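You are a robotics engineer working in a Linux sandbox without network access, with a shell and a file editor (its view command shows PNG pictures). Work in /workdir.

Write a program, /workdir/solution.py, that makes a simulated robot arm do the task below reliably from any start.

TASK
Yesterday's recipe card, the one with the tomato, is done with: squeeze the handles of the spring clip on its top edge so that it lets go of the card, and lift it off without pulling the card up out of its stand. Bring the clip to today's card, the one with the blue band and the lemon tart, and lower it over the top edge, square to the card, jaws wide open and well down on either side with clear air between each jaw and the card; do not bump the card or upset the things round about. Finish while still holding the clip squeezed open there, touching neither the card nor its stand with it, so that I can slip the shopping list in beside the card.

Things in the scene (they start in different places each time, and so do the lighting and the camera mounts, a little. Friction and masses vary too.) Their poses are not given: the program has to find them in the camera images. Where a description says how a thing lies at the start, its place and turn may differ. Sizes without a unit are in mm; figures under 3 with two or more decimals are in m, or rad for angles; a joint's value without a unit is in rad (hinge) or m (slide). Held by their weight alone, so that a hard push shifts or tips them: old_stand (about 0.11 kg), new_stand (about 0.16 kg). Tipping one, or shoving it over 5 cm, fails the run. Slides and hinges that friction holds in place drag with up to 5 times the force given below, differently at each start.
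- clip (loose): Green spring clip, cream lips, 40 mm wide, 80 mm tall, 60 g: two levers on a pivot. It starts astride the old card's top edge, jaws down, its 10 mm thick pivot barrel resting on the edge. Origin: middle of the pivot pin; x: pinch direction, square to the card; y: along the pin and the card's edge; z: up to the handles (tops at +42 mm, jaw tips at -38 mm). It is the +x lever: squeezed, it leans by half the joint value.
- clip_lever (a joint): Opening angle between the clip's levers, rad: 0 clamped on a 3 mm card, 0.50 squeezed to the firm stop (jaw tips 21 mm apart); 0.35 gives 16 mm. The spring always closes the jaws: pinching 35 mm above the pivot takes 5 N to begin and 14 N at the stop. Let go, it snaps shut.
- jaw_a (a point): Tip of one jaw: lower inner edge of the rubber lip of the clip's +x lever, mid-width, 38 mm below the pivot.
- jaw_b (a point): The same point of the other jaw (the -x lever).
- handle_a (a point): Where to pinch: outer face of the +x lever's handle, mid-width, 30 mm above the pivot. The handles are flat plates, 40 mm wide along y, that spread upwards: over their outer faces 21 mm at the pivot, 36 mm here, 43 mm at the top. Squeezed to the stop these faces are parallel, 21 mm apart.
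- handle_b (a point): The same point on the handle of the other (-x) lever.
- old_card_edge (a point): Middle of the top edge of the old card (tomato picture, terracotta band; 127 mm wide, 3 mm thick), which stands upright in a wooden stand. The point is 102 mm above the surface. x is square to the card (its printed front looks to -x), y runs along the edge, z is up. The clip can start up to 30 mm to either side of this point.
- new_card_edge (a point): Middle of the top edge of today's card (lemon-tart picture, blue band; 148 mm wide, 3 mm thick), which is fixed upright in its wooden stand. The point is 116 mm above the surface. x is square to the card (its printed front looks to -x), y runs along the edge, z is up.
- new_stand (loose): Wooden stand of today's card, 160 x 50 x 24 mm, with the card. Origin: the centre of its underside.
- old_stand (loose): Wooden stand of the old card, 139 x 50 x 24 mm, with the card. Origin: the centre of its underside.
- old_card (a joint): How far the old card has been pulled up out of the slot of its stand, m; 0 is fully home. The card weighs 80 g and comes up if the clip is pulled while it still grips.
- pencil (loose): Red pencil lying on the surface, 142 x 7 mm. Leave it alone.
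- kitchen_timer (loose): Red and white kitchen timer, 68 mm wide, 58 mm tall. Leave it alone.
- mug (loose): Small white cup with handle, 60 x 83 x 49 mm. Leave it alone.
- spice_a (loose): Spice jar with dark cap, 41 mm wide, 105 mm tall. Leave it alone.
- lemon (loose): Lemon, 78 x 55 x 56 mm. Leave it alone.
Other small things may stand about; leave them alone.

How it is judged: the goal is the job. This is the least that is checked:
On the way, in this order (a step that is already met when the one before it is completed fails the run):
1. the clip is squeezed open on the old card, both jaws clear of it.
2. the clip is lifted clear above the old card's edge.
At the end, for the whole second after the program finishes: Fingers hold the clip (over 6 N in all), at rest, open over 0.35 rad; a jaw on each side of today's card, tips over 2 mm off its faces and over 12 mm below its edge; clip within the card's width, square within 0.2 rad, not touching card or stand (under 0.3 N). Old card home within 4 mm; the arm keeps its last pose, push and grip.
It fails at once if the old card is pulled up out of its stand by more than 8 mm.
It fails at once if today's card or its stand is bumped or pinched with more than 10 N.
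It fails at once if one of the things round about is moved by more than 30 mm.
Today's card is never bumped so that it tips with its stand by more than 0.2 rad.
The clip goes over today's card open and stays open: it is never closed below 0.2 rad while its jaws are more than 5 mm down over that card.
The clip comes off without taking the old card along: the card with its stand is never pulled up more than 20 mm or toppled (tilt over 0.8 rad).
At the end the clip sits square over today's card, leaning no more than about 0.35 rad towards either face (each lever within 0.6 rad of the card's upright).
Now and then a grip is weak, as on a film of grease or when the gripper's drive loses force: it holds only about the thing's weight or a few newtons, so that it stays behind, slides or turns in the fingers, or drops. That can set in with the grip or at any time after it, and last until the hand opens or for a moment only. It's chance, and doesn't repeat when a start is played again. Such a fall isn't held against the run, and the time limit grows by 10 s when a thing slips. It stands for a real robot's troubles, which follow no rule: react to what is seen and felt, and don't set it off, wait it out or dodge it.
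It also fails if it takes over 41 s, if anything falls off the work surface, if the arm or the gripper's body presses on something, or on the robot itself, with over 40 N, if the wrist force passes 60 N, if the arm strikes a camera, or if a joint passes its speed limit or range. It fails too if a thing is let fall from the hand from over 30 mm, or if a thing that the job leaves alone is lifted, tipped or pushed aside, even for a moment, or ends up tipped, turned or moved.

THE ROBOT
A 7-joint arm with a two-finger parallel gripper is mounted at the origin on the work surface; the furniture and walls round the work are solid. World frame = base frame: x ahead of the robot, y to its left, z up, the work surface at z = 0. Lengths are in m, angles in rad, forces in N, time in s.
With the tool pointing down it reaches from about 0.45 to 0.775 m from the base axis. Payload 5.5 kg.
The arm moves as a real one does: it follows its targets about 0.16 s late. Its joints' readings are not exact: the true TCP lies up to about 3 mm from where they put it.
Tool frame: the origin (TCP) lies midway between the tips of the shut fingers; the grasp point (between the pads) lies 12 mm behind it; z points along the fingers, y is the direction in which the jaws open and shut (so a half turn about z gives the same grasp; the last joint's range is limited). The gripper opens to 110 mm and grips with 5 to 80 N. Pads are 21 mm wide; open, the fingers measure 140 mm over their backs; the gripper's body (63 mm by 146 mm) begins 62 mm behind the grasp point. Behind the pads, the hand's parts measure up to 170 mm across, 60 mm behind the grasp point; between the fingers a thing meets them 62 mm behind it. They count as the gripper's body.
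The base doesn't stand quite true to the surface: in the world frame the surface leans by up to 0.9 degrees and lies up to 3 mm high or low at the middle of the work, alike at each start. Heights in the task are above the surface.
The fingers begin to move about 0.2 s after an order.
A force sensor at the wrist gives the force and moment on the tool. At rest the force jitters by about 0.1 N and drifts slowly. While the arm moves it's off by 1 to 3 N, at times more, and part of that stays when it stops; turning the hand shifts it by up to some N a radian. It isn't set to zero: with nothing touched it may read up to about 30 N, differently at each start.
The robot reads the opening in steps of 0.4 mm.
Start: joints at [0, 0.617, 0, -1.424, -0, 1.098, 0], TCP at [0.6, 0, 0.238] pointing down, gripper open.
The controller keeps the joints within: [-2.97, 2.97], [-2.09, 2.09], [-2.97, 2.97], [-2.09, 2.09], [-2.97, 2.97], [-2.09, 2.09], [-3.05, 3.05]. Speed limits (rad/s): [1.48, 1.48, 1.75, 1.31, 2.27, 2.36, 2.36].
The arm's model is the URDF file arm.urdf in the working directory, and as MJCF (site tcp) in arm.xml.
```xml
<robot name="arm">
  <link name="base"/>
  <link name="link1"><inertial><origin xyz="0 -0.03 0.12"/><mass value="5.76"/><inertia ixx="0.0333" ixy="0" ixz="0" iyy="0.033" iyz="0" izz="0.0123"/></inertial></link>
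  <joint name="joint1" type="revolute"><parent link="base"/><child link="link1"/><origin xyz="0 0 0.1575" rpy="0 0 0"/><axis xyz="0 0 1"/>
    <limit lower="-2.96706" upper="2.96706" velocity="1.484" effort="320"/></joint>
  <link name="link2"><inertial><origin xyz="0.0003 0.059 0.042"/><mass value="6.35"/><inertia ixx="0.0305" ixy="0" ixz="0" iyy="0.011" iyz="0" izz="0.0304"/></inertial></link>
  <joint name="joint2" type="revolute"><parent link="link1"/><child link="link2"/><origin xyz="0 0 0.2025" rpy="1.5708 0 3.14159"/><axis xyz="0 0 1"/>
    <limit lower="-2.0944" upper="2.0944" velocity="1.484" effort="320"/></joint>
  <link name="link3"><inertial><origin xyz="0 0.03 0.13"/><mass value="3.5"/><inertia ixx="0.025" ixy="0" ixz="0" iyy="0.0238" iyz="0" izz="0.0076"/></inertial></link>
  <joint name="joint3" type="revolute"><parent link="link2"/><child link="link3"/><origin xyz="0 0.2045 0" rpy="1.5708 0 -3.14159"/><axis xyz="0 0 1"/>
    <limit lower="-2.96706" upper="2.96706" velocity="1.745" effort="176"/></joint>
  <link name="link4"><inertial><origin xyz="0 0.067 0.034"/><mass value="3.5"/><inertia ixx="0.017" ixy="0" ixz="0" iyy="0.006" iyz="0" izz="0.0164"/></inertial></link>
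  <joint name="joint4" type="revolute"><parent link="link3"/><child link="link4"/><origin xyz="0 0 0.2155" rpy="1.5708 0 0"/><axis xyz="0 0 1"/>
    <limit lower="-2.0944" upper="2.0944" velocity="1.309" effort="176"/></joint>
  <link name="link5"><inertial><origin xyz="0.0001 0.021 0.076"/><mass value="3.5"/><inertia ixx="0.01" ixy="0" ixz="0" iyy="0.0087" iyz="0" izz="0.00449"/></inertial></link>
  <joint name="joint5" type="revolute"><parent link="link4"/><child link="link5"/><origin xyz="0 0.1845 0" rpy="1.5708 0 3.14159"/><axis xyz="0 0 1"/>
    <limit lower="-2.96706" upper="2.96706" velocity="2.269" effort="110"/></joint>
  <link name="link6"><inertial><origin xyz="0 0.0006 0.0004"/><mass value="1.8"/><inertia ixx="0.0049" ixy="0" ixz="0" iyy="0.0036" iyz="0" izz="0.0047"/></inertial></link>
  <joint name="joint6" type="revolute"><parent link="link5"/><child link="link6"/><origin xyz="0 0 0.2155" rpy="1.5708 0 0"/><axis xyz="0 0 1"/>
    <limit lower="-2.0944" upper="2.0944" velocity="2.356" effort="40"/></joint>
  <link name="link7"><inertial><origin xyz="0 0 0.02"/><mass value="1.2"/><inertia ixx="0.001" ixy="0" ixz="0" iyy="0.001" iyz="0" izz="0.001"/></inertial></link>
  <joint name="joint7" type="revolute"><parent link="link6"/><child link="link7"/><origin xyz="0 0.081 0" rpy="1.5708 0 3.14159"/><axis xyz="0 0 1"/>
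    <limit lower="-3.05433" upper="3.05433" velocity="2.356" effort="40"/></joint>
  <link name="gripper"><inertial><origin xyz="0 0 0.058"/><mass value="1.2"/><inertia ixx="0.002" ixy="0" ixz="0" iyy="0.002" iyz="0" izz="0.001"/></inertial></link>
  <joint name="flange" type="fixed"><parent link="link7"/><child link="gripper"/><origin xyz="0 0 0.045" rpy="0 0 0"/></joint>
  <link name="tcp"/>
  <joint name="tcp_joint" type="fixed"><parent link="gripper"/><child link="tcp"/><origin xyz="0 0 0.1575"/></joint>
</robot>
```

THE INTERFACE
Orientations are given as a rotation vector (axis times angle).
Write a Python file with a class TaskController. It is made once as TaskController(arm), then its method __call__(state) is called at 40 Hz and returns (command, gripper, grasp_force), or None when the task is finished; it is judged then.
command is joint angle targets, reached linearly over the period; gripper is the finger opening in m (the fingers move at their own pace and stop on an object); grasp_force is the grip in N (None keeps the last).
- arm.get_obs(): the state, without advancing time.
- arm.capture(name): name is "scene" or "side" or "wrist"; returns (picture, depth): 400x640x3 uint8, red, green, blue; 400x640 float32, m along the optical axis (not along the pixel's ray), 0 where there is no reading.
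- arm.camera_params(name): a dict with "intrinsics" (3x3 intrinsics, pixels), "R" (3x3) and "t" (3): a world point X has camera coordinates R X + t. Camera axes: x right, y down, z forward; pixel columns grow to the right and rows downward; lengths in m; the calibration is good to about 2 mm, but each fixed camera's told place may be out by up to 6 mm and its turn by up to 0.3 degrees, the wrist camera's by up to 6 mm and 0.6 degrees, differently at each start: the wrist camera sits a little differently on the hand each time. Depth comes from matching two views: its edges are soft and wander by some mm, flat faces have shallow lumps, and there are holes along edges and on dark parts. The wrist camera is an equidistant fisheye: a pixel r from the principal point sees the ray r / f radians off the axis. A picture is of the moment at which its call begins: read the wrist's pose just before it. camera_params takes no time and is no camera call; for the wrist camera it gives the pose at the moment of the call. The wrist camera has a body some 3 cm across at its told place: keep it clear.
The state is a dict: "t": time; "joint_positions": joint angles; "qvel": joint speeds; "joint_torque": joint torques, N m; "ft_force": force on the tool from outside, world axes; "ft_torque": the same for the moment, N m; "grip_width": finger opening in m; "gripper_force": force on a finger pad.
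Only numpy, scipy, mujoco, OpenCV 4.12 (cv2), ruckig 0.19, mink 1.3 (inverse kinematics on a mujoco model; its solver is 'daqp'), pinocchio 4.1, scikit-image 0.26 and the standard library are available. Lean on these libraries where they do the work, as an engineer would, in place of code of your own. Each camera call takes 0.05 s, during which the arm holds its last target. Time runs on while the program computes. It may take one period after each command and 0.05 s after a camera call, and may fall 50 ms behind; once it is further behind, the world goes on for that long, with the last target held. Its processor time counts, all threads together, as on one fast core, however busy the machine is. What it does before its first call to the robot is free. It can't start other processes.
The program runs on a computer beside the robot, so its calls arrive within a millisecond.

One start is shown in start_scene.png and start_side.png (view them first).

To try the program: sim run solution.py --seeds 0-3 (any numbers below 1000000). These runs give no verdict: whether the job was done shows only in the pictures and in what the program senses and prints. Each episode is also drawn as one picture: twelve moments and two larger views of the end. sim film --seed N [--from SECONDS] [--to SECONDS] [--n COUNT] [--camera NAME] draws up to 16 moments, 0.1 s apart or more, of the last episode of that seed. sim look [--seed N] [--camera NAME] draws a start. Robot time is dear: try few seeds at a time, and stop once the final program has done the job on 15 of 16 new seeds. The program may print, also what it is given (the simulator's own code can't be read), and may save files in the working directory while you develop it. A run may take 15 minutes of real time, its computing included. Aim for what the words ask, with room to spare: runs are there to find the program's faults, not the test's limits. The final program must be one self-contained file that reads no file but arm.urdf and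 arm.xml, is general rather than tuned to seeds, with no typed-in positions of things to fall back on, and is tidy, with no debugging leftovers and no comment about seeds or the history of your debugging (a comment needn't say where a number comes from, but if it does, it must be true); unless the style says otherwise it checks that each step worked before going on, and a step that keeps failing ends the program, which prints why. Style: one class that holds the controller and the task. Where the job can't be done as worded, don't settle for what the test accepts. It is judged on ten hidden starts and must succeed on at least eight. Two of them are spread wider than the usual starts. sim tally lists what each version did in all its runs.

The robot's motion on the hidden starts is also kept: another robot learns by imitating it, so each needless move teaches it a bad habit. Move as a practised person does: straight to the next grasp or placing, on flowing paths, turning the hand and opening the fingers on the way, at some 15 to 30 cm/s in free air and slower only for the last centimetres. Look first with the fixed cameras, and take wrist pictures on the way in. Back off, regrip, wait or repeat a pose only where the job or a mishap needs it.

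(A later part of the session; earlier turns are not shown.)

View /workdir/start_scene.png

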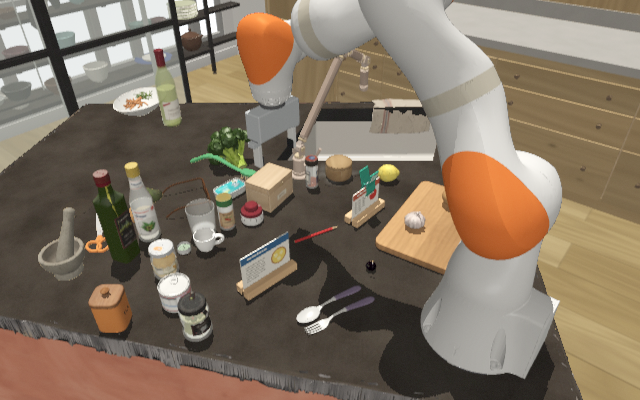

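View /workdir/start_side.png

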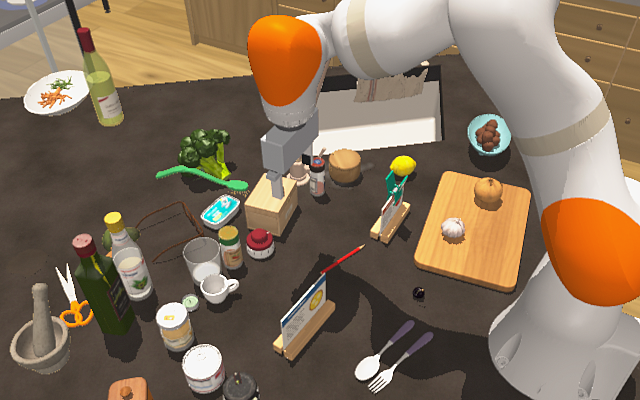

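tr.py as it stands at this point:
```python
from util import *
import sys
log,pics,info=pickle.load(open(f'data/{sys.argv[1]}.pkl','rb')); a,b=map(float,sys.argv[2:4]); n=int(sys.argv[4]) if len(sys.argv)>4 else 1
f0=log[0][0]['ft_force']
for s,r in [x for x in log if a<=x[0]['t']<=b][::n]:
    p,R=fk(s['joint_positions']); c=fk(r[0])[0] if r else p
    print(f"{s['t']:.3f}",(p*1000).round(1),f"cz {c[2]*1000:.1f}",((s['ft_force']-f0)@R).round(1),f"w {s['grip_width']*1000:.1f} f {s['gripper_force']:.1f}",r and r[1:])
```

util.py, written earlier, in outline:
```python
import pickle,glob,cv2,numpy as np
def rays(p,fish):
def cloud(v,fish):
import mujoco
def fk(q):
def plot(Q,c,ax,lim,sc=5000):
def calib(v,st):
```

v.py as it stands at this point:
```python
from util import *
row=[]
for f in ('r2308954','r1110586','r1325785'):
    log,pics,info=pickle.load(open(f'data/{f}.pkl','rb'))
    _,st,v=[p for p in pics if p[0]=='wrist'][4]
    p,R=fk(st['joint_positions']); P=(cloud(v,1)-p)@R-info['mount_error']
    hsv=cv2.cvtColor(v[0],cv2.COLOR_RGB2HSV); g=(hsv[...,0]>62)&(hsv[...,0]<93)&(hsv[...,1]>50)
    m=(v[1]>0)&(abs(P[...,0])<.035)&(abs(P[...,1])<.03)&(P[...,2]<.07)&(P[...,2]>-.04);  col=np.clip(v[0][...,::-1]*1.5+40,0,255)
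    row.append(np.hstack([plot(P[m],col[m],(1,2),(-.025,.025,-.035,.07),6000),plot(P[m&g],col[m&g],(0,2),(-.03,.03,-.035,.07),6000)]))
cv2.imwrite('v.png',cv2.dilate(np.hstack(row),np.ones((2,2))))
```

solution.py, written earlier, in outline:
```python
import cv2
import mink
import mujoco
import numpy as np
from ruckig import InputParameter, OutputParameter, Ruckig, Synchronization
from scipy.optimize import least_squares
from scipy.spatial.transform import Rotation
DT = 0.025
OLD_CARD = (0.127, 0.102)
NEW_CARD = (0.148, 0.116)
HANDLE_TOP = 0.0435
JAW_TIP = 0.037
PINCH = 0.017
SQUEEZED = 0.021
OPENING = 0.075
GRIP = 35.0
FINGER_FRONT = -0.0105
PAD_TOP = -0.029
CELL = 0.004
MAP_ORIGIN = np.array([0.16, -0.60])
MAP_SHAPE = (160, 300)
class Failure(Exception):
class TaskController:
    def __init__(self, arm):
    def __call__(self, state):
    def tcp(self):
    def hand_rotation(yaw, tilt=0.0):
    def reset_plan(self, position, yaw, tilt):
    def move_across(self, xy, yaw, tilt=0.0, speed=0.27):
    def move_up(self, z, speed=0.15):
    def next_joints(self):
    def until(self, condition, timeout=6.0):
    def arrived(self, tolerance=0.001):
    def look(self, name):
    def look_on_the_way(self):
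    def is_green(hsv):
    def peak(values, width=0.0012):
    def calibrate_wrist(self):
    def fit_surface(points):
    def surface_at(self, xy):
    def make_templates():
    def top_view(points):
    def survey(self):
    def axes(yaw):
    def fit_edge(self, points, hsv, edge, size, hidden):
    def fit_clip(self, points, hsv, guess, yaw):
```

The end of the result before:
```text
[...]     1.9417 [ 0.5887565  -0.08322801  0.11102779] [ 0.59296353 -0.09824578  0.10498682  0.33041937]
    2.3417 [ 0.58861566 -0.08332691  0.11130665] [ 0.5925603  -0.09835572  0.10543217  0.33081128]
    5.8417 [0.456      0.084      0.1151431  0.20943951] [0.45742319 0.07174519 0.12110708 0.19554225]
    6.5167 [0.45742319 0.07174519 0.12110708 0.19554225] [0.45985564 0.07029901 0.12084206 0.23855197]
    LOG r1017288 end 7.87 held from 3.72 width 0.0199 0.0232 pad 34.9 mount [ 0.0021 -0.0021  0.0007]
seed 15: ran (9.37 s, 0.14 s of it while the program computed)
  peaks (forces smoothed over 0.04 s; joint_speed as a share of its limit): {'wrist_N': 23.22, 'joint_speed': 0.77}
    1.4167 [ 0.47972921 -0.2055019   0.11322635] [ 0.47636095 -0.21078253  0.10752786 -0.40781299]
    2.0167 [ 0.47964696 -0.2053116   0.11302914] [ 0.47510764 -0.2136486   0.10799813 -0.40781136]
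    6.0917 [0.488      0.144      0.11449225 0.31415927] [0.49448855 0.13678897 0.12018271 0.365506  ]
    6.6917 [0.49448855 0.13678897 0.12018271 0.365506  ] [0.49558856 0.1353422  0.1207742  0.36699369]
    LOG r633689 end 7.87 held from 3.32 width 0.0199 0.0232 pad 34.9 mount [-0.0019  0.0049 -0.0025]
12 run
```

```bash
cd /workdir; python tr.py r1190878 2.7 4.0
cat > v.py <<'E'
from util import *
import os,sys
n=int(sys.argv[1]); ims=[]
for f in sorted(glob.glob('data/r*.pkl'),key=os.path.getmtime)[-n:]:
    log,pics,info=pickle.load(open(f,'rb'))
    w=[p for p in pics if p[0]=='wrist']
    im=cv2.resize(w[-1][2][0][50:350,250:430,::-1],None,fx=1.8,fy=1.8); cv2.putText(im,f[5:-4],(0,15),0,.6,(0,255,255)); ims.append(im)
while len(ims)%6: ims.append(ims[0]*0)
cv2.imwrite('v.png',np.vstack([np.hstack(ims[i:i+6]) for i in range(0,len(ims),6)]))
E
cp v.py ends.py; python v.py 12
```

View /workdir/v.png

```text
2.717 [ 503.1 -213.5  142.3] cz 130.3 [-0.2 -0.5  0.3] w 74.9 f 0.0 (0.05, 35.0)
2.742 [ 503.1 -213.4  140.2] cz 129.9 [-0.5 -0.5  0.3] w 74.9 f 0.0 (0.05, 35.0)
2.767 [ 503.1 -213.4  138.4] cz 129.8 [ 0.1 -0.5  0.1] w 74.9 f 0.0 (0.05, 35.0)
2.792 [ 503.1 -213.4  136.7] cz 129.7 [ 0.1 -0.2  0.7] w 74.9 f 0.0 (0.05, 35.0)
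2.817 [ 503.  -213.4  135.2] cz 129.7 [ 0.1 -0.9  0.4] w 72.0 f 0.0 (0.05, 35.0)
2.842 [ 503.  -213.4  134. ] cz 129.7 [-0.5 -1.4  0.8] w 65.9 f 0.0 (0.04825, 35.0)
2.867 [ 503.  -213.4  133. ] cz 129.7 [ 0.1 -0.8  1.1] w 59.4 f 0.0 (0.0465, 35.0)
2.892 [ 503.  -213.4  132.3] cz 129.7 [-0.5 -0.9  0.1] w 55.7 f 0.0 (0.04475, 35.0)
2.917 [ 503.  -213.4  131.6] cz 129.7 [-0.5 -1.1  0.3] w 53.2 f 0.0 (0.043, 35.0)
2.942 [ 503.  -213.4  131.2] cz 129.7 [-0.9 -1.   0.3] w 52.1 f 0.0 (0.041249999999999995, 35.0)
2.967 [ 503.  -213.4  130.8] cz 129.8 [-0.8 -0.7  0.2] w 51.0 f 0.0 (0.03949999999999999, 35.0)
2.992 [ 503.  -213.4  130.5] cz 130.0 [-0.3 -1.   0.3] w 50.7 f 0.0 (0.03774999999999999, 35.0)
3.017 [ 503.  -213.4  130.3] cz 130.4 [-0.1 -0.7  0.3] w 50.3 f 0.0 (0.03599999999999999, 35.0)
3.042 [ 503.  -213.4  130.2] cz 130.7 [ 0.1 -0.7  0.4] w 50.3 f 0.0 (0.03424999999999999, 35.0)
3.067 [ 503.  -213.4  130.1] cz 131.1 [ 0.2 -0.8  0.4] w 49.6 f 0.0 (0.03249999999999999, 35.0)
3.092 [ 503.  -213.4  130.1] cz 131.4 [ 0.2 -0.6  0.1] w 48.1 f 0.0 (0.030749999999999986, 35.0)
3.117 [ 503.  -213.4  130.2] cz 131.8 [-0.1 -0.6 -0.1] w 46.7 f 0.0 (0.028999999999999984, 35.0)
3.142 [ 503.  -213.4  130.3] cz 132.1 [-0.  -0.8 -0.1] w 45.3 f 0.0 (0.027249999999999983, 35.0)
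3.167 [ 503.  -213.4  130.5] cz 132.5 [ 0.2 -1.  -0.2] w 43.4 f 0.0 (0.02549999999999998, 35.0)
3.192 [ 503.1 -213.4  130.7] cz 132.8 [ 0.1 -1.4  1. ] w 42.0 f 2.3 (0.02374999999999998, 35.0)
3.217 [ 503.1 -213.4  130.9] cz 133.2 [-0.3 -0.9 -0.9] w 40.2 f 5.4 (0.021999999999999978, 35.0)
3.242 [ 503.1 -213.4  131.2] cz 133.5 [-0.1 -0.5 -3. ] w 38.7 f 6.5 (0.020249999999999976, 35.0)
3.267 [ 503.1 -213.4  131.6] cz 133.6 [ 0.1 -0.3 -4.8] w 36.9 f 7.3 (0.018499999999999975, 35.0)
3.292 [ 503.1 -213.5  131.9] cz 133.7 [-0.1  0.1 -6.1] w 35.1 f 8.0 (0.016749999999999973, 35.0)
3.317 [ 503.1 -213.5  132.3] cz 133.7 [ 0.1  0.2 -7.1] w 33.3 f 8.6 (0.014999999999999973, 35.0)
3.342 [ 503.1 -213.5  132.6] cz 133.7 [ 0.2  0.4 -8. ] w 31.9 f 9.2 (0.0, 35.0)
3.367 [ 503.1 -213.5  132.9] cz 133.7 [-0.3  0.6 -9.2] w 30.0 f 9.9 (0.0, 35.0)
3.392 [ 503.1 -213.5  133.1] cz 133.7 [ -0.2   0.9 -10.6] w 28.2 f 10.6 (0.0, 35.0)
3.417 [ 503.1 -213.5  133.3] cz 133.7 [  0.1   1.5 -13. ] w 26.4 f 11.4 (0.0, 35.0)
3.442 [ 503.2 -213.5  133.5] cz 133.7 [  0.4   1.6 -16. ] w 24.6 f 12.2 (0.0, 35.0)
3.467 [ 503.2 -213.6  133.7] cz 133.7 [  0.5   1.8 -16.7] w 23.2 f 13.2 (0.0, 35.0)
3.492 [ 503.2 -213.6  133.9] cz 133.7 [  0.1   3.6 -22.8] w 21.4 f 17.6 (0.0, 35.0)
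3.517 [ 503.2 -213.6  134. ] cz 133.7 [ -0.3   4.1 -25. ] w 20.3 f 34.9 (0.0, 35.0)
3.542 [ 503.2 -213.6  134.1] cz 133.7 [ -0.8   3.7 -21.1] w 20.3 f 34.9 (0.0, 35.0)
3.567 [ 503.2 -213.6  134.1] cz 133.7 [ -0.7   3.4 -20.6] w 20.3 f 34.9 (0.0, 35.0)
3.592 [ 503.2 -213.6  134.1] cz 133.7 [ -0.5   3.4 -20. ] w 20.3 f 34.9 (0.0, 35.0)
3.617 [ 503.2 -213.6  134.2] cz 133.7 [ -0.5   3.4 -19.6] w 20.3 f 34.9 (0.0, 35.0)
3.642 [ 503.2 -213.6  134.2] cz 133.7 [ -0.8   3.2 -19.5] w 19.9 f 34.9 (0.0, 35.0)
3.717 [ 503.2 -213.6  134.2] cz 133.8 [ -0.5   3.3 -19. ] w 19.9 f 34.9 (0.0, 35.0)
3.742 [ 503.2 -213.6  134.2] cz 134.1 [ -0.6   3.2 -19. ] w 19.9 f 34.9 (0.0, 35.0)
3.767 [ 503.2 -213.6  134.2] cz 134.5 [ -0.6   3.1 -18.7] w 19.9 f 34.9 (0.0, 35.0)
3.792 [ 503.2 -213.6  134.2] cz 135.3 [ -0.6   3.1 -18.2] w 19.9 f 34.9 (0.0, 35.0)
3.817 [ 503.2 -213.6  134.2] cz 136.3 [ -0.6   2.8 -16.8] w 19.9 f 34.9 (0.0, 35.0)
3.842 [ 503.2 -213.6  134.3] cz 137.5 [ -0.5   2.4 -14. ] w 19.9 f 34.9 (0.0, 35.0)
3.867 [ 503.1 -213.5  134.5] cz 138.7 [-0.5  1.3 -8.8] w 19.9 f 34.8 (0.0, 35.0)
3.892 [ 503.1 -213.5  134.7] cz 140.0 [-0.4 -0.1 -1.9] w 19.9 f 34.8 (0.0, 35.0)
3.917 [ 503.1 -213.5  135.1] cz 141.2 [-0.3 -0.5  1.8] w 19.9 f 34.8 (0.0, 35.0)
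3.942 [ 503.  -213.4  135.6] cz 142.5 [ 0.1 -0.7  1.7] w 19.9 f 34.8 (0.0, 35.0)
3.967 [ 503.  -213.4  136.3] cz 143.7 [ 0.4 -0.8  1.5] w 19.9 f 34.8 (0.0, 35.0)
3.992 [ 503.  -213.4  137.2] cz 145.0 [ 0.6 -0.8  1.4] w 19.9 f 34.8 (0.0, 35.0)
```

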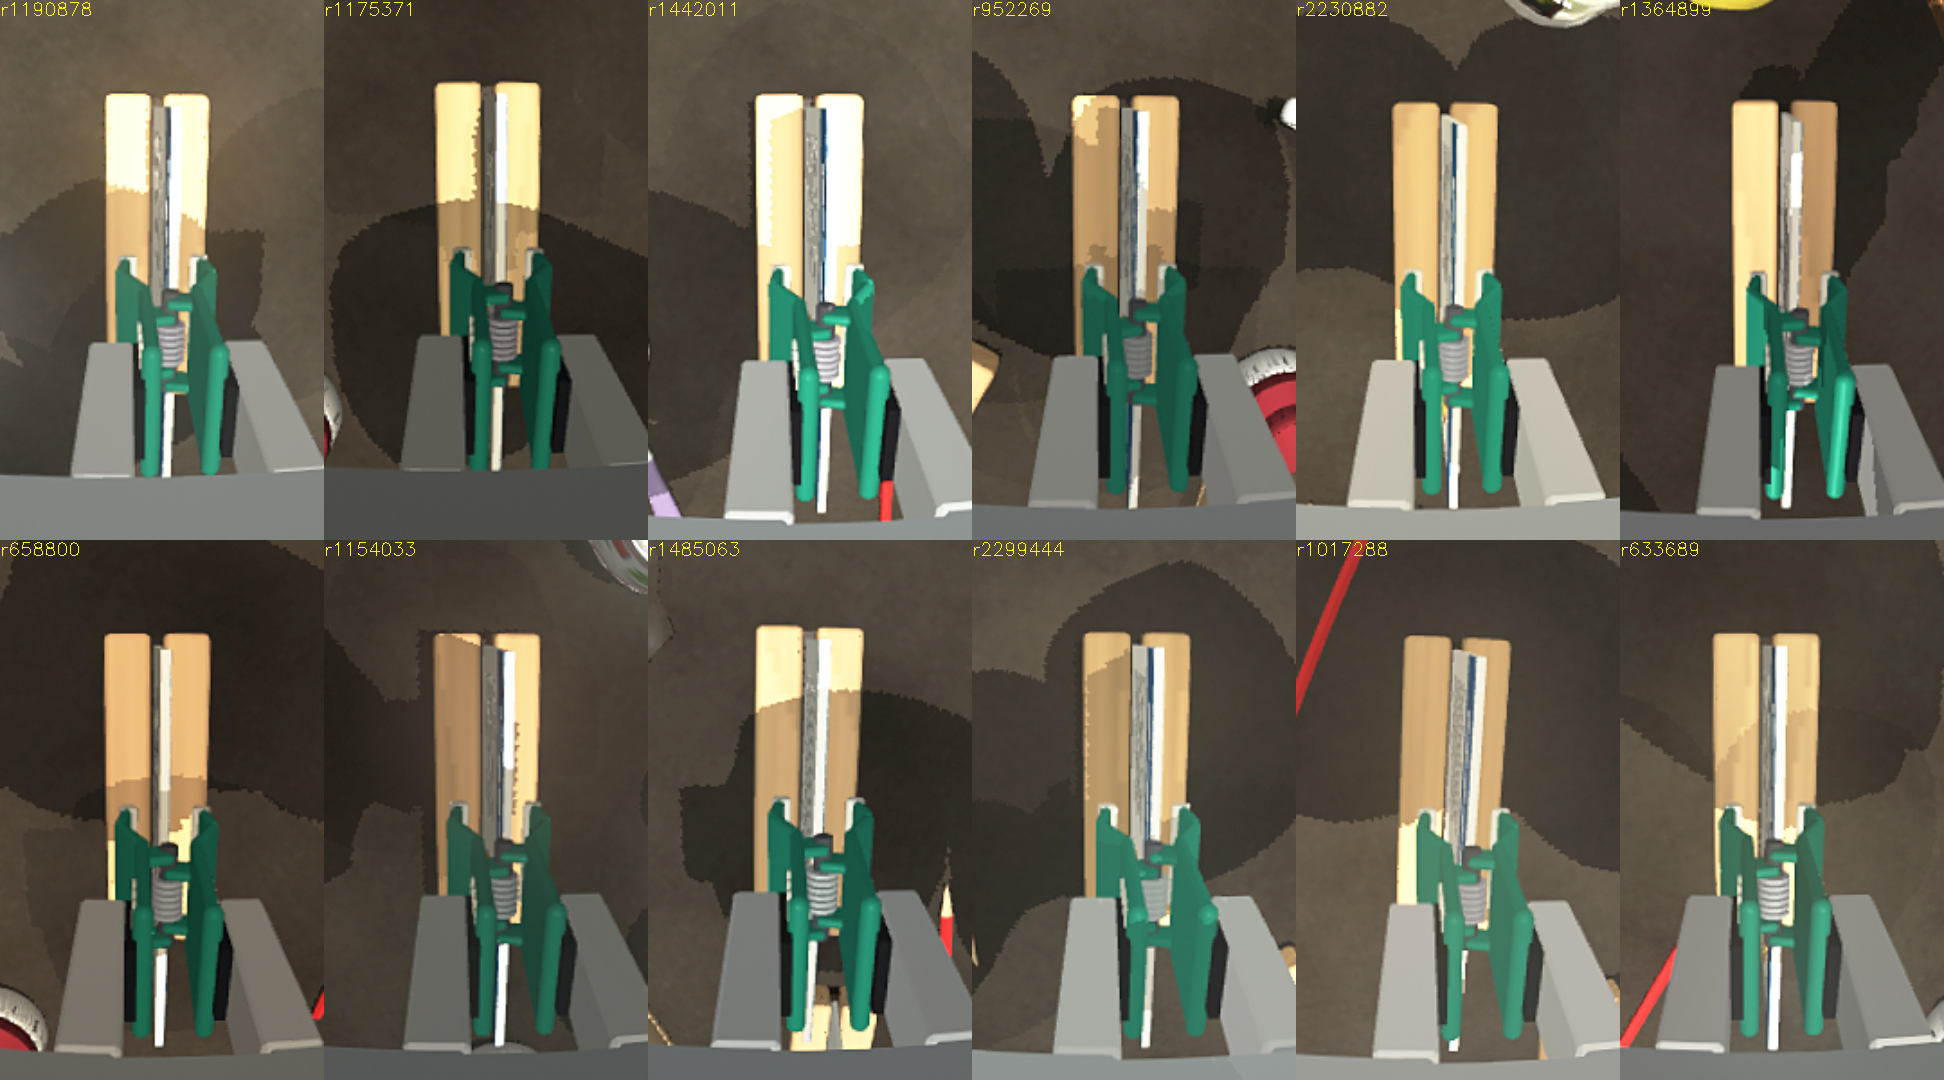

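```bash
cd /workdir; cp solution.py v1.py; cat > solution.py <<'E'
"""Take the spring clip off the old recipe card and hold it open over today's card.

The fixed cameras find both cards roughly. The wrist camera, calibrated on the fingers that it
sees, measures the clip on its card, the clip in the hand and the top edge of today's card.
The task is a generator that yields once per control period. Lengths in m, angles in rad.
"""
import cv2
import mink
import mujoco
import numpy as np
from ruckig import InputParameter, OutputParameter, Ruckig, Synchronization
from scipy.optimize import least_squares
from scipy.spatial.transform import Rotation

DT = 0.025
ATTEMPTS = 4

# Cards
OLD_HEIGHT = 0.102
NEW_HEIGHT = 0.116
NEW_WIDTH = 0.148
CARD_THICKNESS = 0.003

# Clip, in its own frame
STOP_ANGLE = 0.5
LEVER = np.array([[0.0083, 0.043], [0.0083, 0.0], [0.0145, -0.016], [0.015, -0.035]])  # (x, z), at the stop
LEVER_RADIUS = 0.0022
HALF_WIDTH = 0.0195
BARREL_RADIUS = 0.005
JAW_GAP = 0.021
JAW_MIDDLE = np.array([0.0, 0.0, -0.037])
PINCH_POINT = np.array([0.0, 0.0, 0.029])
HANDLES_SHUT = 0.042
HANDLES_SQUEEZED = 0.020
HANDLE_RISE = 0.006  # the hand rises by this as it squeezes, since the handles swing upwards
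DEPTH = 0.024  # jaw tips below today's edge at the end

# Hand, in the tool frame
GRASP_POINT = 0.012
FINGER_FRONT = -0.0105
PAD_TOP = -0.029
CLIP_IN_HAND = np.array([[0.0, 1.0, 0.0], [1.0, 0.0, 0.0], [0.0, 0.0, -1.0]])
APPROACH_OPENING = 0.075
CAGE_OPENING = 0.056  # frees the handles, but keeps a standing clip from toppling
GRIP_FORCE = 35.0

# Top view of the work surface
CELL = 0.004
MAP_ORIGIN = np.array([0.16, -0.60])
MAP_SHAPE = (160, 300)
PLACES = np.moveaxis(np.indices(MAP_SHAPE), 0, -1) * CELL + MAP_ORIGIN


class Failure(Exception):
    """The job cannot go on."""


class Slip(Exception):
    """The fingers do not hold the clip as they should."""


class TaskController:
    def __init__(self, arm):
        self.arm = arm
        model = mujoco.MjModel.from_xml_path("arm.xml")
        self.commanded = mink.Configuration(model)
        self.measured = mink.Configuration(model)
        self.tcp_task = mink.FrameTask("tcp", "site", 1.0, 1.0)
        self.elbow_task = mink.PostureTask(model, np.array([0, 0, 0.05, 0, 0, 0, 0]))
        self.elbow_task.set_target(np.zeros(7))
        # Two planners, so that rising and sinking blend with the travel: (x, y, yaw, tilt) and z.
        self.across = (Ruckig(4, DT), InputParameter(4), OutputParameter(4))
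        self.upward = (Ruckig(1, DT), InputParameter(1), OutputParameter(1))
        self.across_left = self.upward_left = 0.0  # seconds
        self.extra_steps = 0
        self.opening = 0.11
        self.templates = self.card_templates()
        self.rays = {}
        self.mount_error = np.zeros(3)
        self.state = None
        self.surface = None  # z = a x + b y + c
        self.old = self.new = None  # middle of the top edge and yaw of each card
        self.edge_points = np.empty((0, 3))
        self.turn = 0.0  # hand yaw minus card yaw
        self.held = None  # pose of the clip in the tool frame
        self.watch_grip = False
        self.job = self.run()

    def __call__(self, state):
        self.state = state
        try:
            next(self.job)
        except StopIteration:
            return None
        except Failure as why:
            print(f"Stopped: {why}.")
            return None
        return self.next_joints(), self.opening, GRIP_FORCE

    # ------------------------------------------------------------------ task

    def run(self):
        self.commanded.update(self.state["joint_positions"])
        self.hold_here()
        self.calibrate_wrist()
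        clip = self.survey()
        self.choose_turn()
        yield from self.reach_for_clip(clip)
        for _ in range(ATTEMPTS):
            try:
                yield from self.squeeze()
                yield from self.lift()
                yield from self.carry()
                yield from self.lower_over_card()
                print("The clip is held open over today's card.")
                return
            except Slip as why:
                print(f"Slip at {self.state['t']:.1f} s: {why}.")
                yield from self.regain_clip()
        raise Failure("the clip keeps slipping")

    def choose_turn(self):
        """Let the wrist camera lead on the way to today's card, if the last joint allows it."""
        def twist(turn):
            return max(abs(card[3] + turn - np.arctan2(card[1], card[0])) for card in (self.old, self.new))

        ahead = (self.new - self.old)[:3] @ self.yaw_axes(self.new[3])[:, 1]
        self.turn = np.copysign(np.pi / 2, ahead)
        if twist(self.turn) > max(2.8, twist(-self.turn)):
            self.turn = -self.turn

    def reach_for_clip(self, clip):
        """Bring the open fingers round the handles, refining the clip's pose on the way."""
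        self.opening = APPROACH_OPENING
        hover = clip[2, 3] + 0.068
        self.aim_at_handles(clip)
        yield
        self.move_up(hover, max(0.03, abs(self.tcp()[2, 3] - hover) / max(self.across_left, 0.3)))
        sightings = 0
        for time_left in (0.45, 0.15, 0.0, 0.0):
            yield from self.until(lambda: self.across_left <= time_left)
            seen = self.fit_clip(*(yield from self.look_on_the_way()), [clip], 0.0)
            if seen is not None:
                clip, sightings = seen, sightings + 1
                self.aim_at_handles(clip)
            if sightings == 2:
                break
        if sightings == 0:
            raise Failure("the wrist camera does not find the clip")
        yield from self.until(lambda: self.off_goal() < 0.012)
        yield from self.settle_on_handles(clip)

    def aim_at_handles(self, clip):
        pinch_axis = clip[:3, 0]
        yaw = np.arctan2(-pinch_axis[0], pinch_axis[1])
        self.move_across(self.apply(clip, PINCH_POINT), yaw)

    def settle_on_handles(self, clip):
        self.move_up(self.apply(clip, PINCH_POINT)[2] - GRASP_POINT, 0.1)
        pushed = self.push_detector(12.0)
        yield from self.until(lambda: pushed() or max(self.across_left, self.upward_left) < 0.25)
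        self.opening = HANDLES_SHUT + 0.008
        yield from self.until(lambda: pushed() or max(self.across_left, self.upward_left) <= 0)
        if pushed():
            raise Failure("the fingers met something on their way to the handles")
        self.seat = clip

    def squeeze(self):
        top = self.goal()[2] + HANDLE_RISE
        while self.opening > HANDLES_SQUEEZED - 0.004:
            self.opening -= 0.07 * DT
            if self.opening < HANDLES_SHUT + 0.001:
                self.move_up(top, 0.02)
            yield
        self.opening = 0.0
        self.held = np.linalg.inv(self.tcp()) @ self.seat
        if not (yield from self.until(self.grip_is_firm, 0.6)):
            raise Slip("the handles do not reach their stop")
        self.held = np.linalg.inv(self.tcp()) @ self.seat
        self.watch_grip = True

    def lift(self):
        """Rise gently while the jaws are beside the old card, and see that the clip comes along."""
        carry_height = self.hand_goal(self.new[:3] + [0, 0, 0.03])[0][2]
        if self.astride(self.old):
            start = self.tcp()[2, 3]
            self.move_up(carry_height, 0.055)
            yield from self.until(lambda: self.tcp()[2, 3] > start + 0.012)
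            if self.measure_held(*(yield from self.look_on_the_way())) > 0.006:
                raise Slip("the clip stays behind")
            yield from self.until(lambda: self.lowest_point() > self.old[2] - 0.004)
        self.move_up(carry_height, 0.15)
        clear = self.old[2] + 0.005 if self.over(self.old) else self.new[2] + 0.005
        if not (yield from self.until(lambda: self.lowest_point() > clear, 3.0)):
            raise Failure("the clip does not come clear")

    def carry(self):
        """Travel to just above today's card, measuring its edge and the held clip on the way."""
        self.aim_at_card(0.028)
        sightings = 0
        for time_left in (0.55, 0.2, 0.0, 0.0):
            yield from self.until(lambda: self.across_left <= time_left)
            points, hsv = yield from self.look_on_the_way()
            if self.measure_held(points, hsv) > 0.004 and (yield from self.still_sliding()):
                raise Slip("the clip slides in the fingers")
            sightings += self.measure_edge(points, hsv)
            self.aim_at_card(0.018 if sightings else 0.028, 0.05)
            if sightings == 2:
                break
        if sightings == 0:
            raise Failure("the wrist camera does not find the edge of today's card")
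        yield from self.until(lambda: self.across_left < 0.15 and self.off_goal() < 0.006)

    def lower_over_card(self):
        for _ in range(ATTEMPTS):
            self.aim_at_card(-DEPTH, 0.07)
            pushed = self.push_detector(7.0)
            yield from self.until(lambda: pushed() or self.arrived())
            bumped = pushed()
            if bumped:
                self.hold_here()
                self.move_up(self.hand_goal(self.new[:3] + [0, 0, 0.015])[0][2])
                yield from self.until(self.arrived)
            points, hsv = self.look("wrist")
            if self.measure_held(points, hsv) > 0.004 and (yield from self.still_sliding()):
                raise Slip("the clip slides in the fingers")
            self.measure_edge(points, hsv)
            if bumped:
                self.aim_at_card(0.015)
                yield from self.until(self.arrived)
            elif self.well_placed():
                return
        raise Failure("the jaws do not come to stand clear on both sides of today's card")

    def well_placed(self):
        axes = self.yaw_axes(self.new[3])
        clip = self.tcp() @ self.held
        across, along, up = (self.apply(clip, JAW_MIDDLE) - self.new[:3]) @ axes
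        air = (JAW_GAP - CARD_THICKNESS) / 2 - abs(across) - HALF_WIDTH * abs(clip[:3, 1] @ axes[:, 0])
        return air > 0.0055 and abs(along) < 0.03 and abs(up + DEPTH) < 0.004 and clip[2, 2] > np.cos(0.15)

    def hand_goal(self, jaws):
        """TCP position, yaw and tilt that put the upright clip's jaws at a point, square to today's card."""
        tilt = np.arctan2(self.held[0, 2], -self.held[2, 2])
        tilt = tilt if abs(tilt) > 0.07 else 0.0
        yaw = self.new[3] + self.turn
        return jaws - self.hand_rotation(yaw, tilt) @ self.apply(self.held, JAW_MIDDLE), yaw, tilt

    def aim_at_card(self, height, vertical_speed=0.15):
        position, yaw, tilt = self.hand_goal(self.new[:3] + [0, 0, height])
        self.move_across(position, yaw, tilt)
        self.move_up(position[2], vertical_speed)

    # ------------------------------------------------------------------ slips

    def grip_is_firm(self):
        return abs(self.state["grip_width"] - HANDLES_SQUEEZED) < 0.0025 and self.state["gripper_force"] > 10.0

    def still_sliding(self):
        return self.measure_held(*(yield from self.look_on_the_way())) > 0.002

    def regain_clip(self):
        """After a slip, give the clip a support, let go and put the fingers round the handles again."""
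        self.watch_grip = False
        self.hold_here()
        yield
        try:
            self.measure_held(*self.look("wrist"))
            in_hand = self.state["grip_width"] > HANDLES_SQUEEZED - 0.004
        except Slip:
            in_hand = False
        if not in_hand:
            self.opening = APPROACH_OPENING
            self.move_up(self.new[2] + 0.1)
            yield from self.until(self.arrived)
            yield from self.reach_for_clip(self.find_lost_clip())
            return
        if self.astride(self.old):
            yield from self.set_down((self.tcp() @ self.held)[2, 3] - self.old[2] - BARREL_RADIUS)
        else:
            yield from self.stand_on_surface()
        while self.opening < CAGE_OPENING:
            self.opening = max(self.opening, self.state["grip_width"]) + 0.06 * DT
            yield
        yield from self.until(lambda: self.state["grip_width"] > CAGE_OPENING - 0.002, 1.0)
        clip = self.fit_clip(*self.look("wrist"), [self.tcp() @ self.held], 0.0)
        if clip is None or clip[2, 2] < np.cos(0.5):
            raise Failure("the clip toppled when it was set down")
        self.aim_at_handles(clip)
        yield from self.settle_on_handles(clip)

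    def set_down(self, distance):
        """Sink until the clip is felt to rest, which should be after the given distance."""
        self.move_up(self.tcp()[2, 3] - max(distance, 0.0), 0.03)
        pushed = self.push_detector(4.0)
        yield from self.until(lambda: pushed() or self.arrived())
        self.hold_here()

    def stand_on_surface(self):
        clear = self.tcp()[2, 3] + self.new[2] + 0.015 - self.lowest_point()
        if clear > self.tcp()[2, 3]:
            self.move_up(clear)
            yield from self.until(self.arrived)
        spot = self.free_spot(self.look("wrist")[0])
        position, yaw, tilt = self.hand_goal(spot + [0, 0, 0.015])
        self.move_across(position, yaw, tilt)
        yield from self.until(lambda: self.off_goal() < 0.01)
        self.move_up(position[2] + 0.02, 0.2)
        yield from self.until(lambda: self.upward_left < 0.15)
        self.measure_held(*self.look("wrist"))
        yield from self.set_down(self.lowest_point() - spot[2])

    def lowest_point(self):
        clip = self.tcp() @ self.held
        return self.apply(clip, JAW_MIDDLE)[2] - HALF_WIDTH * abs(clip[2, 1])

    def over(self, card):
        across, along, _ = (self.apply(self.tcp() @ self.held, JAW_MIDDLE) - card[:3]) @ self.yaw_axes(card[3])
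        return abs(across) < 0.02 and abs(along) < NEW_WIDTH / 2

    def astride(self, card):
        return self.over(card) and self.lowest_point() < card[2]

    # ------------------------------------------------------------------ motion

    @staticmethod
    def pose(position, rotation):
        pose = np.eye(4)
        pose[:3, :3], pose[:3, 3] = rotation, position
        return pose

    @staticmethod
    def apply(pose, point):
        return pose[:3, :3] @ point + pose[:3, 3]

    @staticmethod
    def yaw_axes(yaw):
        return Rotation.from_euler("z", yaw).as_matrix()

    @staticmethod
    def hand_rotation(yaw, tilt=0.0):
        """The hand pointing down, turned by yaw and tilted about its pinch axis."""
        return Rotation.from_euler("ZY", [yaw, np.pi + tilt]).as_matrix()

    def tcp(self):
        self.measured.update(self.state["joint_positions"])
        return self.measured.get_transform_frame_to_world("tcp", "site").as_matrix()

    def goal(self):
        return np.array([*self.across[1].target_position[:2], *self.upward[1].target_position])

    def off_goal(self):
        return np.linalg.norm((self.tcp()[:3, 3] - self.goal())[:2])

    def arrived(self):
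        close = np.linalg.norm(self.tcp()[:3, 3] - self.goal()) < 0.001
        return close and max(self.across_left, self.upward_left) <= 0

    def hold_here(self):
        """Drop the plan and stay where the hand is."""
        tcp = self.tcp()
        yaw, tilt = np.arctan2(-tcp[0, 1], tcp[1, 1]), np.arctan2(tcp[2, 0], -tcp[2, 2])
        for (_, plan, _), values in ((self.across, [*tcp[:2, 3], yaw, tilt]), (self.upward, [tcp[2, 3]])):
            plan.current_position = values
            plan.current_velocity = plan.current_acceleration = [0.0] * len(values)
        self.move_across(tcp[:2, 3], yaw, tilt)
        self.move_up(tcp[2, 3])

    def move_across(self, xy, yaw, tilt=0.0, speed=0.27):
        plan = self.across[1]
        way = np.abs(np.array(xy[:2]) - plan.current_position[:2]) + 1e-4
        share = np.maximum(way / np.linalg.norm(way), 0.4)
        plan.target_position = [xy[0], xy[1], yaw, tilt]
        plan.max_velocity = [*(speed * share), 1.3, 0.8]
        plan.max_acceleration = [0.6, 0.6, 3.0, 2.0]
        plan.max_jerk = [4.0, 4.0, 20.0, 15.0]
        plan.synchronization = Synchronization.Phase
        self.across_left = np.inf

    def move_up(self, z, speed=0.15):
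        plan = self.upward[1]
        plan.target_position = [z]
        plan.max_velocity, plan.max_acceleration, plan.max_jerk = [speed], [0.6], [5.0]
        self.upward_left = np.inf

    def next_joints(self):
        for _ in range(1 + self.extra_steps):
            for planner, plan, output in (self.across, self.upward):
                planner.update(plan, output)
                output.pass_to_input(plan)
        self.extra_steps = 0
        self.across_left, self.upward_left = (
            output.trajectory.duration - output.time for _, _, output in (self.across, self.upward))
        x, y, yaw, tilt = self.across[1].current_position
        target = self.pose([x, y, *self.upward[1].current_position], self.hand_rotation(yaw, tilt))
        self.tcp_task.set_target(mink.SE3.from_matrix(target))
        for _ in range(2):
            velocity = mink.solve_ik(self.commanded, [self.tcp_task, self.elbow_task], DT, "daqp", 1e-8)
            self.commanded.integrate_inplace(velocity, DT)
        return self.commanded.q

    def until(self, condition, timeout=5.0):
        """Let the motion run until the condition holds, minding the grip; return whether it came to hold."""
        end = self.state["t"] + timeout
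        while True:
            if self.watch_grip and not self.grip_is_firm():
                raise Slip("the grip gave way")
            if condition():
                return True
            if self.state["t"] > end:
                return False
            yield

    def push_detector(self, limit):
        """A test of whether the wrist force has changed by more than the limit since now."""
        before = self.state["ft_force"].copy()
        return lambda: np.linalg.norm(self.state["ft_force"] - before) > limit

    # ------------------------------------------------------------------ cameras

    def look(self, name):
        """World points seen by a camera, and their HSV colours."""
        self.state = self.arm.get_obs()
        camera = self.arm.camera_params(name)
        picture, depth = self.arm.capture(name)
        if name not in self.rays:
            k = camera["intrinsics"]
            rows, columns = np.indices(depth.shape)
            x, y = (columns - k[0, 2]) / k[0, 0], (rows - k[1, 2]) / k[1, 1]
            if name == "wrist":
                angle = np.hypot(x, y) + 1e-9
                x, y = x * np.tan(angle) / angle, y * np.tan(angle) / angle
            self.rays[name] = np.float32(np.dstack([x, y, np.ones_like(x)])).reshape(-1, 3)
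        origin = -camera["R"].T @ camera["t"]
        if name == "wrist":
            origin -= self.tcp()[:3, :3] @ self.mount_error
        points = (self.rays[name] * depth.reshape(-1, 1)) @ np.float32(camera["R"]) + np.float32(origin)
        valid = depth.ravel() > 0
        hsv = cv2.cvtColor(picture, cv2.COLOR_RGB2HSV).reshape(-1, 3)
        return points.compress(valid, axis=0), hsv.compress(valid, axis=0)

    def look_on_the_way(self):
        """A wrist picture in motion; the plan steps further before and after it to bridge the pause."""
        self.extra_steps = 1
        yield
        self.extra_steps = 1
        return self.look("wrist")

    @staticmethod
    def is_green(hsv):
        return (hsv[:, 0] > 62) & (hsv[:, 0] < 93) & (hsv[:, 1] > 50) & (hsv[:, 2] > 25)

    @staticmethod
    def peak(values):
        """The centre of the densest 2.4 mm of the values."""
        ordered = np.sort(values)
        counts = np.searchsorted(ordered, ordered + 0.0024) - np.arange(len(ordered))
        first = counts.argmax()
        return np.median(ordered[first:first + counts[first]])

    def calibrate_wrist(self):
        """Find the wrist camera's mount error from the fingers' faces and the upper ends of the dark pads."""
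        points, hsv = self.look("wrist")
        tcp = self.tcp()
        local = (points - tcp[:3, 3]) @ tcp[:3, :3]
        level = (np.abs(local[:, 0]) < 0.02) & (np.abs(local[:, 2] + 0.033) < 0.024)
        errors = []
        for side in (1, -1):
            near = level & (np.abs(side * local[:, 1] - self.state["grip_width"] / 2) < 0.025)
            if near.sum() < 300:
                raise Failure("the wrist camera does not see the fingers")
            finger, brightness = local[near], hsv[near, 2]
            front = self.peak(finger[:, 0])
            inward = finger[:, 0] > front + 0.003
            above_pad = inward & (finger[:, 2] < -0.037)
            inner = self.peak(finger[above_pad, 1])
            dark = brightness < 0.7 * np.median(brightness[above_pad])
            pad = finger[inward & dark & (np.abs(finger[:, 1] - inner) < 0.005)]
            pad_top = np.percentile(pad[:, 2], 3) if len(pad) > 30 else PAD_TOP
            errors.append([front - FINGER_FRONT, inner, pad_top - PAD_TOP])
        self.mount_error = np.clip(np.mean(errors, axis=0), -0.008, 0.008)

    @staticmethod
    def fit_surface(points):
        points = points[::9]
        in_reach = (points[:, 0] > 0.25) & (np.hypot(points[:, 0], points[:, 1]) < 0.8)
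        points = points[in_reach & (np.abs(points[:, 2]) < 0.025)]
        design = np.c_[points[:, :2], np.ones(len(points))]
        keep = np.ones(len(points), bool)
        for limit in (0.01, 0.005, 0.003, 0.003):
            plane = np.linalg.lstsq(design[keep], points[keep, 2], rcond=None)[0]
            keep = np.abs(design @ plane - points[:, 2]) < limit
        return plane

    @staticmethod
    def top_view(points):
        cells = np.rint((points[:, :2] - MAP_ORIGIN) / CELL).astype(int)
        cells = cells[((cells >= 0) & (cells < MAP_SHAPE)).all(axis=1)]
        view = np.zeros(MAP_SHAPE, np.float32)
        view[cells[:, 0], cells[:, 1]] = 1
        return view

    @staticmethod
    def card_templates():
        """For each yaw, top-view kernels of a stand and of a card, each with free room round it."""
        a, b = np.mgrid[-25:26, -25:26] * CELL
        templates = []
        for yaw in np.radians(np.arange(-90, 90, 6)):
            x, y = np.abs(a * np.cos(yaw) + b * np.sin(yaw)), np.abs(b * np.cos(yaw) - a * np.sin(yaw))
            stand = (x < 0.025) & (y < 0.075)
            round_stand = (x < 0.045) & (y < 0.095) & ~stand
            card = (x < 0.005) & (y < 0.07)
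            round_card = (x < 0.04) & (y < 0.095) & ~((x < 0.012) & (y < 0.078))
            templates.append((yaw, np.float32(stand / stand.sum() - round_stand / round_stand.sum()),
                              np.float32(card / card.sum() - round_card / round_card.sum())))
        return templates

    def fixed_views(self):
        """What both fixed cameras see standing on the surface, with z as the height above it."""
        clouds, colours, planes = [], [], []
        for name in ("scene", "side"):
            points, hsv = self.look(name)
            planes.append(self.fit_surface(points))
            points[:, 2] -= points[:, :2] @ planes[-1][:2] + planes[-1][2]
            keep = (points[:, 2] > 0.012) & (points[:, 2] < 0.19)
            clouds.append(points[keep])
            colours.append(hsv[keep])
        self.surface = np.mean(planes, axis=0)
        return np.vstack(clouds), np.vstack(colours)

    def above_surface(self, xy, height):
        return np.array([*xy, xy @ self.surface[:2] + self.surface[2] + height])

    def locate_clip(self, points, hsv):
        """Rough xy of the clip standing on a card, or None."""
        density = cv2.blur(self.top_view(points[self.is_green(hsv) & (points[:, 2] > 0.09)]), (11, 11))
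        return PLACES[np.unravel_index(density.argmax(), MAP_SHAPE)] if density.max() > 0.2 else None

    def clip_on_old_card(self, xy):
        along = self.yaw_axes(self.old[3])[:, 1]
        position = self.old[:3] + along * ((xy - self.old[:2]) @ along[:2]) + [0, 0, BARREL_RADIUS]
        return self.pose(position, self.hand_rotation(self.old[3] + self.turn) @ CLIP_IN_HAND)

    def survey(self):
        """Find both cards with the fixed cameras (the old one carries the clip); return the clip's rough pose."""
        points, hsv = self.fixed_views()
        clip = self.locate_clip(points, hsv)
        if clip is None:
            raise Failure("no green clip is seen on a card")
        height = points[:, 2]
        wood = (hsv[:, 0] > 8) & (hsv[:, 0] < 28) & (hsv[:, 1] > 40) & (hsv[:, 2] > 60)
        stands = self.top_view(points[wood & (height < 0.032)])
        cards = self.top_view(points[~self.is_green(hsv) & (height > 0.045) & (height < 0.125)])
        scores = []
        for _, stand_kernel, card_kernel in self.templates:
            stand, card = cv2.filter2D(stands, -1, stand_kernel), cv2.filter2D(cards, -1, card_kernel)
            scores.append(stand + 0.5 * card + np.minimum(stand, card))
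        scores = np.array(scores)
        from_clip = np.linalg.norm(PLACES - clip, axis=-1)

        def best_card(name, allowed, top):
            index = np.unravel_index((scores * allowed).argmax(), scores.shape)
            if scores[index] < 0.5:
                raise Failure(f"{name} card is not seen")
            return np.array([*self.above_surface(PLACES[index[1:]], top), self.templates[index[0]][0]])

        self.old = best_card("the old", from_clip < 0.055, OLD_HEIGHT)
        self.new = best_card("today's", from_clip > 0.1, NEW_HEIGHT)
        self.choose_turn()
        return self.clip_on_old_card(clip)

    def find_lost_clip(self):
        xy = self.locate_clip(*self.fixed_views())
        if xy is None or np.linalg.norm(xy - self.old[:2]) > 0.08:
            raise Failure("the clip fell from the fingers and no longer stands on the old card")
        return self.clip_on_old_card(xy)

    def free_spot(self, points):
        """The nearest bare patch of the surface with room for the hand above it."""
        plane = self.fit_surface(points)
        height = points[:, 2] - points[:, :2] @ plane[:2] - plane[2]
        bare = cv2.morphologyEx(self.top_view(points[np.abs(height) < 0.004]), cv2.MORPH_CLOSE, np.ones((3, 3)))
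        bare[self.top_view(points[(height > 0.005) & (height < 0.03)]) > 0] = 0
        room = cv2.distanceTransform(np.uint8(bare), cv2.DIST_L2, 3) * CELL
        reach = np.linalg.norm(PLACES, axis=-1)
        usable = (room > 0.045) & (reach > 0.45) & (reach < 0.68)
        for card in (self.old, self.new):
            across, along = np.moveaxis(np.abs((PLACES - card[:2]) @ self.yaw_axes(card[3])[:2, :2]), -1, 0)
            usable &= (across > 0.1) | (along > 0.13)
        if not usable.any():
            raise Failure("there is no free place to stand the clip on")
        spots = PLACES[usable]
        xy = spots[np.linalg.norm(spots - self.tcp()[:2, 3], axis=1).argmin()]
        return np.array([*xy, xy @ plane[:2] + plane[2]])

    @staticmethod
    def clip_distance(local, angle):
        """Signed distance of points in the clip's frame from its levers, opened by the angle."""
        swing = (STOP_ANGLE - angle) / 2
        corners = LEVER @ [[np.cos(swing), -np.sin(swing)], [np.sin(swing), np.cos(swing)]]
        plates = np.diff(corners, axis=0)
        offset = np.c_[np.abs(local[:, 0]), local[:, 2]][:, None] - corners[:-1]
        share = np.clip((offset * plates).sum(axis=2) / (plates ** 2).sum(axis=1), 0, 1)
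        in_profile = ((offset - share[..., None] * plates) ** 2).sum(axis=2).min(axis=1)
        beyond_side = np.maximum(np.abs(local[:, 1]) - HALF_WIDTH + LEVER_RADIUS, 0)
        return np.sqrt(in_profile + beyond_side ** 2) - LEVER_RADIUS

    def fit_clip(self, points, hsv, guesses, angle):
        """Fit the clip's shape to the green points, trying the guessed poses in turn; None if none fits."""
        green = points[self.is_green(hsv)]
        green = green[np.linalg.norm(green - guesses[0][:3, 3], axis=1) < 0.085]
        if len(green) < 300:
            return None
        green = green[np.linspace(0, len(green) - 1, 300).astype(int)]

        def moved(start, step):
            return start @ self.pose(step[:3] / 1000, Rotation.from_rotvec(step[3:] / 30).as_matrix())

        def misfit(step, start):
            clip = moved(start, step)
            return 1000 * self.clip_distance((green - clip[:3, 3]) @ clip[:3, :3], angle)

        for clip in guesses:
            for scale in (4.0, 0.7):
                fit = least_squares(misfit, np.zeros(6), args=(clip,), loss="cauchy", f_scale=scale,
                                    x_scale=5.0, ftol=2e-3, max_nfev=15)
                clip = moved(clip, fit.x)
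            if np.mean(np.abs(fit.fun) < 1.2) > 0.72:
                return clip
        return None

    def measure_held(self, points, hsv):
        """Update the clip's pose in the hand; return how far its jaws have moved there."""
        tcp = self.tcp()
        angle = np.interp(self.state["grip_width"], [HANDLES_SQUEEZED, HANDLES_SHUT], [STOP_ANGLE, 0.0])
        guesses = [tcp @ self.pose([0, 0, slide], Rotation.from_euler("y", turn).as_matrix()) @ self.held
                   for slide, turn in ((0, 0), (0.015, 0), (0.008, 0.5), (0.008, -0.5))]
        clip = self.fit_clip(points, hsv, guesses, angle)
        if clip is None:
            raise Slip("the clip is not seen between the fingers")
        before, self.held = self.held, np.linalg.inv(tcp) @ clip
        return np.linalg.norm(self.apply(self.held, JAW_MIDDLE) - self.apply(before, JAW_MIDDLE))

    def measure_edge(self, points, hsv):
        """Refine today's card from the ridge points of this and earlier pictures; return whether it was seen."""
        points = points[(np.abs(points[:, 2] - self.new[2]) < 0.016) & ~self.is_green(hsv)]
        clip = self.tcp() @ self.held
        points = points[(np.abs((points - clip[:3, 3]) @ clip[:3, :3]) > [0.025, 0.028, 0.048]).any(axis=1)]
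        local = np.abs((points - self.new[:3]) @ self.yaw_axes(self.new[3]))
        points = points[(local[:, 0] < 0.028) & (local[:, 1] < NEW_WIDTH / 2 + 0.025)]
        if len(points) < 80:
            return False
        top = np.percentile(points[:, 2], 92)
        ridge = np.vstack([self.edge_points, points[np.abs(points[:, 2] - top) < 0.004]])
        line = cv2.fitLine(np.float32(ridge[:, :2] * 1000), cv2.DIST_HUBER, 1.0, 0.01, 0.001).ravel()
        turn = np.arctan2(line[1], line[0]) - np.pi / 2 - self.new[3]
        yaw = self.new[3] + (turn + np.pi / 2) % np.pi - np.pi / 2
        axes, origin = self.yaw_axes(yaw), np.array([*line[2:] / 1000, top])
        local = (ridge - origin) @ axes
        on_line = np.abs(local[:, 0]) < 0.003
        if on_line.mean() < 0.7:
            return False
        first, last = np.percentile(local[on_line, 1], [0.5, 99.5])
        if last - first < 0.035:
            return False
        # Part of the edge may be hidden: shift the card along it only as far as needed to cover what is seen.
        bounds = sorted([last - NEW_WIDTH / 2, first + NEW_WIDTH / 2])
        middle = np.clip((self.new[:3] - origin) @ axes[:, 1], *bounds)
        self.new = np.array([*(origin + middle * axes[:, 1]), yaw])
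        self.edge_points = ridge[on_line]
        return True
E
sed -i '0,/        self.choose_turn()\n/{/        clip = self.survey()/{n;d}}' solution.py; sed -n 98,104p solution.py
cat > off.py <<'E'
from util import *
import solution,time,os
class Arm:
    def get_obs(s): return s.st
    def camera_params(s,n): return s.v[n][2]
    def capture(s,n): return s.v[n][:2]
for f in sorted(glob.glob('data/r*.pkl'),key=os.path.getmtime):
    log,pics,info=pickle.load(open(f,'rb')); a=Arm(); c=solution.TaskController(a)
    a.st=c.state=pics[0][1]; a.v={n:v for n,_,v in pics[:3]}
    c.calibrate_wrist(); clip=c.survey(); c.turn=info['turn']; clip=c.clip_on_old_card(clip[:2,3]); print(f,(c.mount_error*1e3).round(1))
    w=[p for p in pics if p[0]=='wrist']
    for i,(n,st,v) in enumerate(w[1:],1):
        a.st=st; a.v={'wrist':v}; t=time.process_time(); P,h=c.look('wrist')
        if i<3:
            clip=c.fit_clip(P,h,[clip],0.); G=P[c.is_green(h)]; G=G[np.linalg.norm(G-clip[:3,3],axis=1)<.085]
            r=c.clip_distance((G-clip[:3,3])@clip[:3,:3],0)
            print('  clip',(clip[:3,3]*1e3).round(1),clip[2,:2].round(3),np.round((np.arctan2(-clip[0,0],clip[1,0])-c.turn-info['old'][3]),3),'inl',np.mean(abs(r)<.0012).round(2),'ms',round((time.process_time()-t)*1e3))
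        else:
            if i==3: c.held=np.linalg.inv(c.tcp())@clip
            m=c.measure_held(P,h); e=c.measure_edge(P,h) if i>3 else None; ms=round((time.process_time()-t)*1e3)
            cl=c.tcp()@c.held; G=P[c.is_green(h)]; G=G[np.linalg.norm(G-cl[:3,3],axis=1)<.085]; r=c.clip_distance((G-cl[:3,3])@cl[:3,:3],.5)
            print('  held',(c.apply(c.held,solution.JAW_MIDDLE)*1e3).round(1),c.held[:2,2].round(3),'mv',round(m*1e3,1),'inl',np.mean(abs(r)<.0012).round(2),e,(c.new*1e3).round(1),'ms',ms)
E
OMP_NUM_THREADS=1 python off.py
```

```text
        return self.next_joints(), self.opening, GRIP_FORCE

    # ------------------------------------------------------------------ task

    def run(self):
        self.commanded.update(self.state["joint_positions"])
        self.hold_here()
data/r1110586.pkl [1.4 3.5 0. ]
  clip [ 483.9 -160.3  113.8] [-0.017 -0.014] -0.018 inl 0.82 ms 23
  clip [ 484.1 -159.7  113.2] [-0.013  0.009] -0.009 inl 0.85 ms 20
  held [ 2.  -0.3 55.2] [-0.008  0.004] mv 1.0 inl 0.86 None [ 504.   268.   113.7 -104.7] ms 18
  held [ 2.2  0.2 55.3] [-0.013 -0.003] mv 0.6 inl 0.86 True [504.3 260.1 121.2 -61.6] ms 17
  held [ 2.1  0.2 55.3] [-0.012 -0.002] mv 0.1 inl 0.86 True [504.8 260.  123.8 -70.6] ms 17
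data/r2308954.pkl [ 2.4 -2.7 -0.4]
  clip [489.2 177.2 119.1] [ 0.02 -0.  ] 0.012 inl 0.74 ms 30
  clip [489.5 177.3 118.4] [ 0.029 -0.003] -0.007 inl 0.73 ms 19
  held [ 1.8  1.  55.3] [-0.018 -0.008] mv 5.9 inl 0.87 None [ 544.  -160.   111.1  209.4] ms 18
  held [ 1.8  0.9 55.5] [-0.019 -0.008] mv 0.3 inl 0.87 True [ 553.3 -159.5  120.3  217.9] ms 18
  held [ 1.6  1.  55.6] [-0.015 -0.009] mv 0.2 inl 0.87 True [ 553.  -159.6  120.3  215.6] ms 18
  held [ 1.9  0.8 55.4] [-0.02  -0.007] mv 0.3 inl 0.87 True [ 553.7 -161.5  120.4  214.7] ms 18
  held [ 1.5  1.  55.5] [-0.015 -0.009] mv 0.3 inl 0.87 True [ 553.9 -162.   120.4  214.1] ms 18
data/r387526.pkl [-1.  -0.8 -0.7]
  clip [583.2 212.3 111.5] [-0.009  0.006] 0.013 inl 0.81 ms 21
  clip [583.4 211.9 111.5] [-0.014  0.004] 0.008 inl 0.84 ms 17
  held [ 1.3 -0.8 55.4] [-0.007  0.012] mv 1.3 inl 0.85 None [ 440.  -224.   121.1  104.7] ms 16
  held [ 1.  -0.5 55.6] [-0.001  0.007] mv 0.6 inl 0.85 True [ 443.6 -229.1  121.6  169.2] ms 19
  held [ 1.2 -0.3 55.6] [-0.004  0.005] mv 0.3 inl 0.86 True [ 443.5 -229.2  121.8  168.5] ms 19
  held [ 1.2 -0.4 55.7] [-0.003  0.006] mv 0.2 inl 0.86 True [ 443.3 -229.4  122.3  173.4] ms 18
  held [ 1.1 -0.5 55.6] [-0.001  0.007] mv 0.2 inl 0.86 True [ 443.2 -229.5  122.4  176.3] ms 19
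data/r1325785.pkl [ 3.7 -1.   1.9]
Traceback (most recent call last):
  File "/workdir/off.py", line 15, in <module>
    clip=c.fit_clip(P,h,[clip],0.); G=P[c.is_green(h)]; G=G[np.linalg.norm(G-clip[:3,3],axis=1)<.085]
                                                                             ~~~~^^^^^^
TypeError: 'NoneType' object is not subscriptable
```

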